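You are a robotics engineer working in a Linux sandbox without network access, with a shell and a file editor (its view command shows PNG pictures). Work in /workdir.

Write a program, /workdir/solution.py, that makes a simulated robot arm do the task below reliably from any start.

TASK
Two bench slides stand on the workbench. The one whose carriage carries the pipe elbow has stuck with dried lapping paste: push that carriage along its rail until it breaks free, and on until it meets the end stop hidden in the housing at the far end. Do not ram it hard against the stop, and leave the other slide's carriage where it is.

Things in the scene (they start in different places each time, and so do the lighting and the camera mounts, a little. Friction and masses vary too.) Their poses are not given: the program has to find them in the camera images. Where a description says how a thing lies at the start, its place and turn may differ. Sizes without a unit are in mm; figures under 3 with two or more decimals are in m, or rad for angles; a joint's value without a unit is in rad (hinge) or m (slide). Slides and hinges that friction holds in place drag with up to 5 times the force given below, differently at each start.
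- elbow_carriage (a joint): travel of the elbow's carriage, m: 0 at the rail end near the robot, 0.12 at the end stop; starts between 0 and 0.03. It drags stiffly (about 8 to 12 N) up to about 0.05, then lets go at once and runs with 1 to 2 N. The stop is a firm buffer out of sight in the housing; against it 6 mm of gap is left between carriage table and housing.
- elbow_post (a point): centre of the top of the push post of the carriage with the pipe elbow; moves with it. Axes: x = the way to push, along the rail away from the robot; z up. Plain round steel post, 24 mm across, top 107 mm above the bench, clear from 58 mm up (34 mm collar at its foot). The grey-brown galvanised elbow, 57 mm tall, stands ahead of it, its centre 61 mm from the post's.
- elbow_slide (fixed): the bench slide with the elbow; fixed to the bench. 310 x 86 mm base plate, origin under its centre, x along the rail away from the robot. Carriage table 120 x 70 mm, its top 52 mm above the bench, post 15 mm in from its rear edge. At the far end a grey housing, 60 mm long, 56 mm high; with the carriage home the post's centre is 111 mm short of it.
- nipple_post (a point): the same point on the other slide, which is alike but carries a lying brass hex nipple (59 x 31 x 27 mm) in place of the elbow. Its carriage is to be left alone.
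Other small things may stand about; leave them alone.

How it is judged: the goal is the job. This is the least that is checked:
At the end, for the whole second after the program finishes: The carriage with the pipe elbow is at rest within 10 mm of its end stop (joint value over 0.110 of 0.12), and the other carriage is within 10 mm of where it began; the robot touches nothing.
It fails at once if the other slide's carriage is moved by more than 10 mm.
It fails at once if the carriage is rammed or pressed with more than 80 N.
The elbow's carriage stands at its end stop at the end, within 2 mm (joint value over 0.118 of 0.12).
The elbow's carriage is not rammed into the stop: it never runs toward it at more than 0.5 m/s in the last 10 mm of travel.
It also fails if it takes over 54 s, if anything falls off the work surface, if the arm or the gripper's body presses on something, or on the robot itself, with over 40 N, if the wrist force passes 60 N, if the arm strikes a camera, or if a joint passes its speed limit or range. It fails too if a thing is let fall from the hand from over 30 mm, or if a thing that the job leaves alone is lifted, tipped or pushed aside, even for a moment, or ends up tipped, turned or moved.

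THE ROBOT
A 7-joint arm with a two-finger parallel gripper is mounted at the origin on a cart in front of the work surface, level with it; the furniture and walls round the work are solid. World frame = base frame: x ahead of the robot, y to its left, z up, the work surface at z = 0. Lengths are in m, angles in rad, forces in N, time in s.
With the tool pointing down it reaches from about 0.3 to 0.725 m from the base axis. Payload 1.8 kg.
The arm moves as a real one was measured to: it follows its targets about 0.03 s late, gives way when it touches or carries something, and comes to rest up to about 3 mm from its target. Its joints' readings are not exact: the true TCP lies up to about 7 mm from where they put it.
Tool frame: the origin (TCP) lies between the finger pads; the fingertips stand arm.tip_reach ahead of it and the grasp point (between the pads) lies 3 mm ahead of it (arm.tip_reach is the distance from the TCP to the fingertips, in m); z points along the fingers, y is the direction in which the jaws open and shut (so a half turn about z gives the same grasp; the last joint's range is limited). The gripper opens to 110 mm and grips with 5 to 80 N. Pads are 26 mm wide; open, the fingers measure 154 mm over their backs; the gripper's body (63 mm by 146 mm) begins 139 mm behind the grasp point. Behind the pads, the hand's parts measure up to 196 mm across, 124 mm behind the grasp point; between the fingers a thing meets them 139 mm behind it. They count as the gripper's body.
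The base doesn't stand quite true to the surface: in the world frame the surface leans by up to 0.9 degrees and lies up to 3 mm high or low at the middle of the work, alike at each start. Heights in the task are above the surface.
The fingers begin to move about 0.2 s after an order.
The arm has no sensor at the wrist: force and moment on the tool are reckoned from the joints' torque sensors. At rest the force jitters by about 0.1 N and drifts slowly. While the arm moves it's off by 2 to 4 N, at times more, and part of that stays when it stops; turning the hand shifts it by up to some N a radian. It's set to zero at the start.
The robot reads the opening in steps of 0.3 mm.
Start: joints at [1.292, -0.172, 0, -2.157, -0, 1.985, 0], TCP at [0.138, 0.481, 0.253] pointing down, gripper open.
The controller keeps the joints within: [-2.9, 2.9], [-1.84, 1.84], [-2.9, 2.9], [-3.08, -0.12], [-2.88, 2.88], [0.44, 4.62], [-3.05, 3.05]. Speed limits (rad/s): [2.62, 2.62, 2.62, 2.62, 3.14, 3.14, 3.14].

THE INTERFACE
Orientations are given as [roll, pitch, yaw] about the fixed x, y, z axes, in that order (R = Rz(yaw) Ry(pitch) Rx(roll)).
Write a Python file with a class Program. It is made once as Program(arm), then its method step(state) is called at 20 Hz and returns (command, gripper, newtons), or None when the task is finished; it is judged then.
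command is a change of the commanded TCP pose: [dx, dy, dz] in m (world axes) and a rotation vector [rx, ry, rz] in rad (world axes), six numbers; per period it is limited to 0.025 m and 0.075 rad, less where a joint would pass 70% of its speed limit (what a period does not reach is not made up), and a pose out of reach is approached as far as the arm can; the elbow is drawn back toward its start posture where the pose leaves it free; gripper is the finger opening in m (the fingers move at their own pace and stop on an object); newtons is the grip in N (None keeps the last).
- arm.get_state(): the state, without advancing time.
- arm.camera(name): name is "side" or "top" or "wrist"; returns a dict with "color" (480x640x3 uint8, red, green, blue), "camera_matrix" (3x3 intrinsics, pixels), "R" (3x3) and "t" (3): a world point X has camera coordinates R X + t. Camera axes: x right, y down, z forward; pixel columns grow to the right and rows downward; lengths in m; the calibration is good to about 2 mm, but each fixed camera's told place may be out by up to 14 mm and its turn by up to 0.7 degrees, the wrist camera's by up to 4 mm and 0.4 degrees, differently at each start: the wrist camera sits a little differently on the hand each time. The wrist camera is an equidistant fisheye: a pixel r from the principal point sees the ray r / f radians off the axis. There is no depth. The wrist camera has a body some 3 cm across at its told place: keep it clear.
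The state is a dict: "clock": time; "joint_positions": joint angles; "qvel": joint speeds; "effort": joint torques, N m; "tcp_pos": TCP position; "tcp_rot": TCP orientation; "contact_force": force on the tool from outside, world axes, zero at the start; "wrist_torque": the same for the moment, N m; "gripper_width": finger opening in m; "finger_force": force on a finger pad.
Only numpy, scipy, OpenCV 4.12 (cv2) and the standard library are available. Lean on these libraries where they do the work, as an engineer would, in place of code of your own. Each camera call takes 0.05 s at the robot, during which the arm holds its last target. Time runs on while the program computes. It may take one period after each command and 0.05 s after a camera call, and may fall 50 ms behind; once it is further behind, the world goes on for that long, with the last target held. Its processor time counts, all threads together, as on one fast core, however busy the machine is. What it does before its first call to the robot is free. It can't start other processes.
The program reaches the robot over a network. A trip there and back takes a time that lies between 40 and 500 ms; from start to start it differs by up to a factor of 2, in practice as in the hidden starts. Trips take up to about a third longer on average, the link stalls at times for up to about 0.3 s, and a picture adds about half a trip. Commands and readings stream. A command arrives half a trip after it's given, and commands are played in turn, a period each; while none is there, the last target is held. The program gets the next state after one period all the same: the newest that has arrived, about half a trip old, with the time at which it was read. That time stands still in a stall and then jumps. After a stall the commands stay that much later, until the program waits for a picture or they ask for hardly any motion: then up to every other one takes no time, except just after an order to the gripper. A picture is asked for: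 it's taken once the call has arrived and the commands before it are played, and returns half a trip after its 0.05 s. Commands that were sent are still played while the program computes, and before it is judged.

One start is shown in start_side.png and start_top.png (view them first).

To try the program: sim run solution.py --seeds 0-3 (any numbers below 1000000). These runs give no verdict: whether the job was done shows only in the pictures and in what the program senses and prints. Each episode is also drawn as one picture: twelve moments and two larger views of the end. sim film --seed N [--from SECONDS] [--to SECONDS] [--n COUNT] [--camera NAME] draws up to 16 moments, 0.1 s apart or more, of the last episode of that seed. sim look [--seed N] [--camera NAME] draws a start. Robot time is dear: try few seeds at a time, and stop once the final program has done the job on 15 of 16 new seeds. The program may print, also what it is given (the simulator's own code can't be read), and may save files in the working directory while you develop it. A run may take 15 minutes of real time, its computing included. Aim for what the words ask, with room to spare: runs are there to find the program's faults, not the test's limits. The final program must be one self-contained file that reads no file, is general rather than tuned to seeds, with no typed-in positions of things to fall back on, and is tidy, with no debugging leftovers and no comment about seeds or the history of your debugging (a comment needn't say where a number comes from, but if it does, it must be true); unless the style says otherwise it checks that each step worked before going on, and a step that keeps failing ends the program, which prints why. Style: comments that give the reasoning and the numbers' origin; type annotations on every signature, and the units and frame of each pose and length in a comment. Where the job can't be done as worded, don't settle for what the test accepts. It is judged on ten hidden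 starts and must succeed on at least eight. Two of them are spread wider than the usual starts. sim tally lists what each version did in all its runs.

View /workdir/start_side.png

View /workdir/start_top.png

```bash
cd /workdir; ls -la; sim --help; sim run --help; sim look --help; sim film --help; nproc; python3 -c "import cv2,scipy;print(cv2.__version__)"
```

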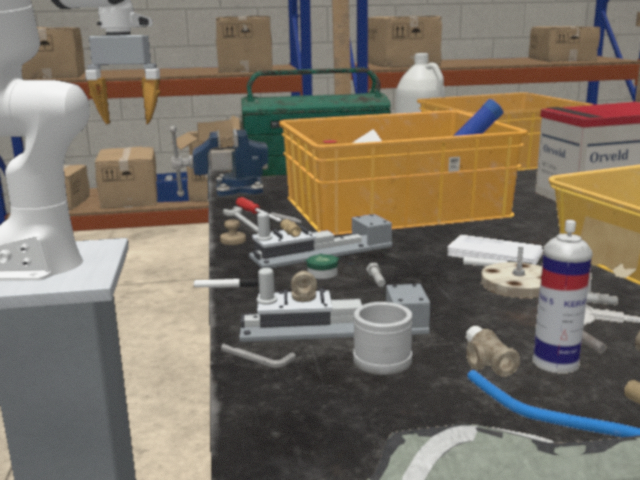

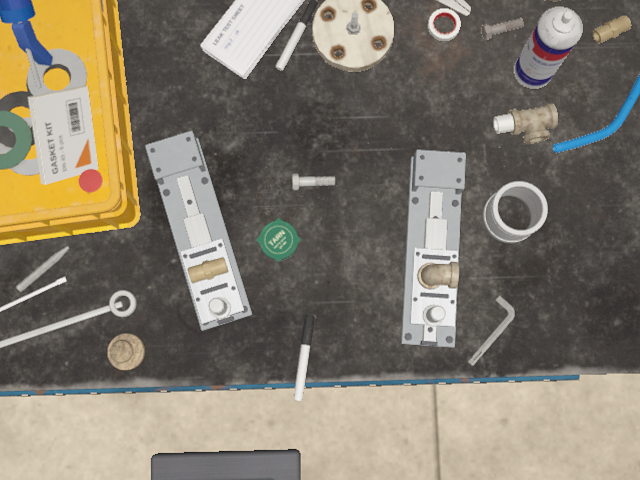

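```text
total 908
drwxr-xr-x  3 agent agent   4096 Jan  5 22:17 .
drwxr-xr-x 23 root  root    4096 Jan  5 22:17 ..
drwxr-xr-x  2 agent agent   4096 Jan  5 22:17 pics
-rw-r--r--  1 agent agent 453988 Jan  1  1970 start_side.png
-rw-r--r--  1 agent agent 462240 Jan  1  1970 start_top.png
usage: sim [-h] {run,look,film,tally} ...

positional arguments:
  {run,look,film,tally}

options:
  -h, --help            show this help message and exit
usage: sim run [-h] [--seeds SEEDS] [--film] program

positional arguments:
  program

options:
  -h, --help     show this help message and exit
  --seeds SEEDS
  --film
usage: sim look [-h] [--seed SEED] [--camera CAMERA]

options:
  -h, --help       show this help message and exit
  --seed SEED
  --camera CAMERA
usage: sim film [-h] [--seed SEED] [--from START] [--to STOP] [--n N]
                [--camera CAMERA]

options:
  -h, --help       show this help message and exit
  --seed SEED
  --from START
  --to STOP
  --n N
  --camera CAMERA
4
4.12.0
```

```bash
cd /workdir; for s in 1 2 3 4 5 6; do sim look --seed $s --camera top; done; sim look --seed 1 --camera wrist; sim look --seed 1; ls pics; sim tally
```

```text
picture: /workdir/pics/look_1.png
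picture: /workdir/pics/look_2.png
picture: /workdir/pics/look_3.png
picture: /workdir/pics/look_4.png
picture: /workdir/pics/look_5.png
picture: /workdir/pics/look_6.png
picture: /workdir/pics/look_7.png
picture: /workdir/pics/look_8.png
look_1.png
look_2.png
look_3.png
look_4.png
look_5.png
look_6.png
look_7.png
look_8.png
no runs yet
```

```bash
cd /workdir; python3 -c "
import cv2,numpy as np
a=[cv2.imread(f'pics/look_{i}.png') for i in range(1,9)]
print([x.shape for x in a])
cv2.imwrite('m.png',np.vstack([np.hstack(a[0:3]),np.hstack(a[3:6])]))"
```

View /workdir/m.png

View /workdir/pics/look_7.png

View /workdir/pics/look_8.png

```text
[(480, 640, 3), (480, 640, 3), (480, 640, 3), (480, 640, 3), (480, 640, 3), (480, 640, 3), (480, 640, 3), (480, 640, 3)]
```

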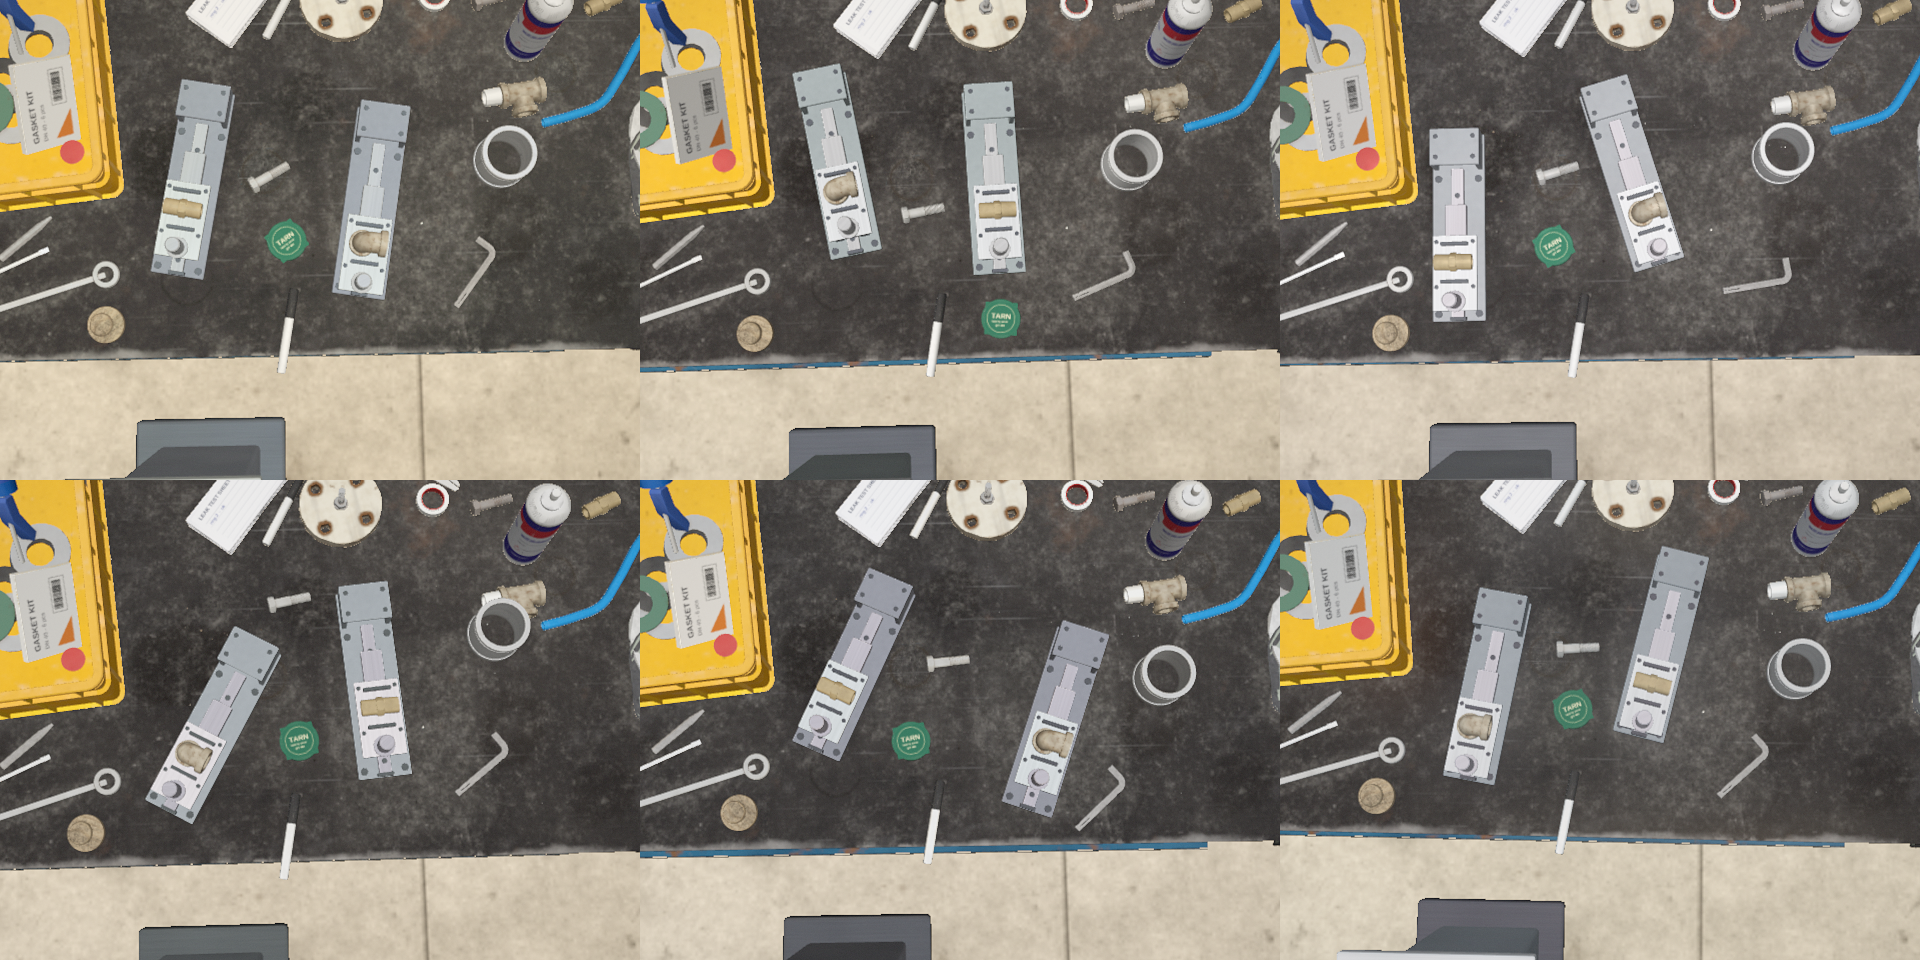

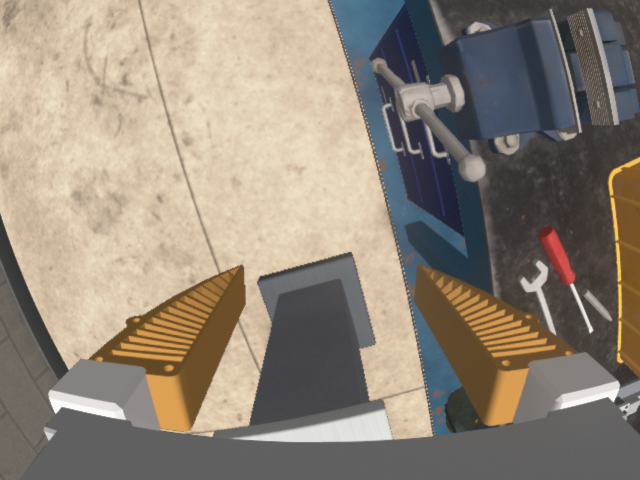

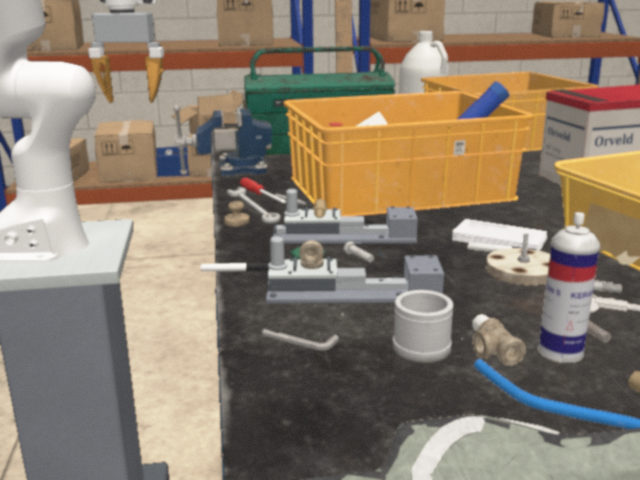

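```bash
cd /workdir; mkdir -p data; cat > grab.py <<'E'
import numpy as np, pickle, time
class Program:
    def __init__(s, arm):
        s.arm=arm
    def step(s, st):
        d={n:s.arm.camera(n) for n in ('top','side','wrist')}
        d['state']=st
        print(st, s.arm.tip_reach, s.arm.get_state()['clock'])
        for n in ('top','side','wrist'):
            c=d[n]; print(n,c['camera_matrix'],c['R'],-np.array(c['R']).T@c['t'])
        pickle.dump(d,open('data/start_%d.pkl'%(int(d['top']['color'].astype(int).sum())),'wb'))
        return None
E
sim run grab.py --seeds 1-6 | head -80; ls data
```

```text
seed 1: ran (3.03 s)
  peaks (forces smoothed over 0.04 s; joint_speed as a share of its limit): {'wrist_N': 0.03, 'joint_speed': 0.0}
  printed:
    {'clock': 0.0, 'joint_positions': array([ 1.29175220e+00, -1.72678995e-01, -1.48611025e-05, -2.15958483e+00,
           -8.59678515e-05,  1.98585157e+00, -9.65721768e-06]), 'qvel': array([-2.77165584e-03, -6.06536716e-06,  3.49395638e-03,  2.54706380e-03,
            1.76866923e-03,  2.69046684e-03,  1.63436373e-03]), 'effort': array([  0.14811551, -27.49874066,  -0.04530316,  25.99042274,
             0.73859402,   2.84438547,   0.0854086 ]), 'tcp_pos': array([0.13753019, 0.47989464, 0.2523286 ]), 'tcp_rot': array([3.14151659e+00, 1.05426656e-03, 1.29178189e+00]), 'contact_force': array([0., 0., 0.]), 'wrist_torque': array([ 0.00240787, -0.0055091 ,  0.00162992]), 'finger_force': 0.0, 'gripper_width': 0.110398} 0.022 1.55
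    top [[856.53978808   0.         312.25139722]
     [  0.         856.53978808 228.20007214]
     [  0.           0.           1.        ]] [[-0.01889533 -0.99980609 -0.00554514]
     [-0.99279354  0.01941866 -0.11825358]
     [ 0.11833833  0.00327074 -0.99296795]] [ 0.36900984 -0.23537974  1.38468453]
    side [[694.06456568   0.         321.24032265]
     [  0.         694.06456568 236.86568341]
     [  0.           0.           1.        ]] [[ 0.98681859 -0.1614094  -0.01166517]
     [-0.06713376 -0.34271957 -0.93703594]
     [ 0.14724853  0.92546761 -0.34903807]] [ 0.35626685 -1.4708653   0.52675762]
    wrist [[371.64829954   0.         318.89086186]
     [  0.         371.64829954 240.5257075 ]
     [  0.           0.           1.        ]] [[ 9.61307444e-01 -2.75477309e-01  5.00220600e-04]
     [-2.66760308e-01 -9.30432283e-01  2.51266204e-01]
     [-6.87527162e-02 -2.41677511e-01 -9.67917891e-01]] [0.1511461  0.56365106 0.45183855]
seed 2: ran (3.15 s)
  peaks (forces smoothed over 0.04 s; joint_speed as a share of its limit): {'wrist_N': 0.03, 'joint_speed': 0.0}
  printed:
    {'clock': 0.0, 'joint_positions': array([ 1.29178358e+00, -1.72678197e-01,  1.31092304e-07, -2.15956380e+00,
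           -1.11328819e-04,  1.98587027e+00,  5.87765370e-06]), 'qvel': array([ 0.00197201,  0.00127524,  0.00195117, -0.0025723 ,  0.00137223,
            0.00105187,  0.00064167]), 'effort': array([  0.14677082, -27.50683789,  -0.05848775,  25.97982537,
             0.73315261,   2.84159606,   0.07600476]), 'tcp_pos': array([0.13751867, 0.47991311, 0.25233977]), 'tcp_rot': array([3.14149080e+00, 1.01533397e-03, 1.29182272e+00]), 'contact_force': array([0., 0., 0.]), 'wrist_torque': array([ 0.00060641,  0.0031637 , -0.00172307]), 'finger_force': 0.0, 'gripper_width': 0.110398} 0.022 1.65
    top [[856.53978808   0.         312.25139722]
     [  0.         856.53978808 228.20007214]
     [  0.           0.           1.        ]] [[-0.03042127 -0.99944288 -0.01372857]
     [-0.98938386  0.03206213 -0.14174483]
     [ 0.14210603  0.00927077 -0.98980803]] [ 0.36221193 -0.24690528  1.42242363]
    side [[694.06456568   0.         321.24032265]
     [  0.         694.06456568 236.86568341]
     [  0.           0.           1.        ]] [[ 0.98654871 -0.16308584 -0.01116483]
     [-0.06104659 -0.3042055  -0.95064837]
     [ 0.15164089  0.9385425  -0.31006938]] [ 0.3635668  -1.47097338  0.52327513]
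    wrist [[371.64829954   0.         318.89086186]
     [  0.         371.64829954 240.5257075 ]
     [  0.           0.           1.        ]] [[ 9.61307401e-01 -2.75477459e-01  5.00322445e-04]
     [-2.66760479e-01 -9.30432240e-01  2.51266181e-01]
     [-6.87526529e-02 -2.41677506e-01 -9.67917897e-01]] [0.15114443 0.56365199 0.45183738]
seed 3: ran (3.43 s)
  peaks (forces smoothed over 0.04 s; joint_speed as a share of its limit): {'wrist_N': 0.03, 'joint_speed': 0.0}
  printed:
    {'clock': 0.0, 'joint_positions': array([ 1.29176097e+00, -1.72682391e-01, -2.31510236e-05, -2.15956645e+00,
           -5.45947591e-05,  1.98583929e+00,  1.32280315e-05]), 'qvel': array([ 0.00029571,  0.00190904, -0.0006071 , -0.00182459, -0.00018362,
           -0.00170114,  0.00022288]), 'effort': array([  0.15572705, -27.50307076,  -0.05388208,  25.97176901,
             0.73292327,   2.84671635,   0.08724971]), 'tcp_pos': array([0.13752288, 0.47990062, 0.2523379 ]), 'tcp_rot': array([3.14154668e+00, 1.04477046e-03, 1.29174695e+00]), 'contact_force': array([0., 0., 0.]), 'wrist_torque': array([-0.00160254, -0.00222783, -0.00340673]), 'finger_force': 0.0, 'gripper_width': 0.110398} 0.022 1.9083
    top [[856.53978808   0.         312.25139722]
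     [  0.         856.53978808 228.20007214]
     [  0.           0.           1.        ]] [[-0.01210726 -0.99991701 -0.00440209]
     [-0.9920251   0.01256383 -0.12541276]
     [ 0.12545766  0.00284858 -0.99209489]] [ 0.3765462  -0.24680204  1.41568474]
    side [[694.06456568   0.         321.24032265]
     [  0.         694.06456568 236.86568341]
     [  0.           0.           1.        ]] [[ 0.98534327 -0.1675659   0.03194223]
     [-0.02702416 -0.33822732 -0.94067634]
     [ 0.16842901  0.92602589 -0.33779834]] [ 0.33790864 -1.46984899  0.52131761]
    wrist [[371.64829954   0.         318.89086186]
     [  0.         371.64829954 240.5257075 ]
     [  0.           0.           1.        ]] [[ 9.61307535e-01 -2.75476992e-01  5.00358212e-04]
     [-2.66760048e-01 -9.30432410e-01  2.51266008e-01]
     [-6.87524544e-02 -2.41677382e-01 -9.67917942e-01]] [0.15114447 0.56365144 0.45183867]
seed 4: ran (3.1 s)
  peaks (forces smoothed over 0.04 s; joint_speed as a share of its limit): {'wrist_N': 0.03, 'joint_speed': 0.0}
  printed:
    {'clock': 0.0, 'joint_positions': array([ 1.29175769e+00, -1.72678013e-01, -6.45131818e-06, -2.15954776e+00,
           -8.11053484e-05,  1.98583770e+00, -3.73564795e-05]), 'qvel': array([-0.00095838, -0.00129478, -0.00144767,  0.00052628,  0.00104805,
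           -0.00039045,  0.00021456]), 'effort': array([  0.1499366 , -27.51397726,  -0.05710579,  25.98144315,
             0.72891021,   2.85320953,   0.07386773]), 'tcp_pos': array([0.13752533, 0.4799069 , 0.2523444 ]), 'tcp_rot': array([3.14151961e+00, 1.03205021e-03, 1.29182140e+00]), 'contact_force': array([0., 0., 0.]), 'wrist_torque': array([ 0.00632772, -0.00454484,  0.00679525]), 'finger_force': 0.0, 'gripper_width': 0.110398} 0.022 1.6167
    top [[856.53978808   0.         312.25139722]
     [  0.         856.53978808 228.20007214]
     [  0.           0.           1.        ]] [[-0.03742477 -0.99929581 -0.00269745]
     [-0.98869279  0.03741966 -0.14521138]
     [ 0.14521006 -0.00276755 -0.98939698]] [ 0.37255005 -0.23731103  1.37771326]
    side [[694.06456568   0.         321.24032265]
     [  0.         694.06456568 236.86568341]
start_107059367.pkl
start_109070512.pkl
start_112507687.pkl
start_112776514.pkl
start_114296133.pkl
start_117234560.pkl
```

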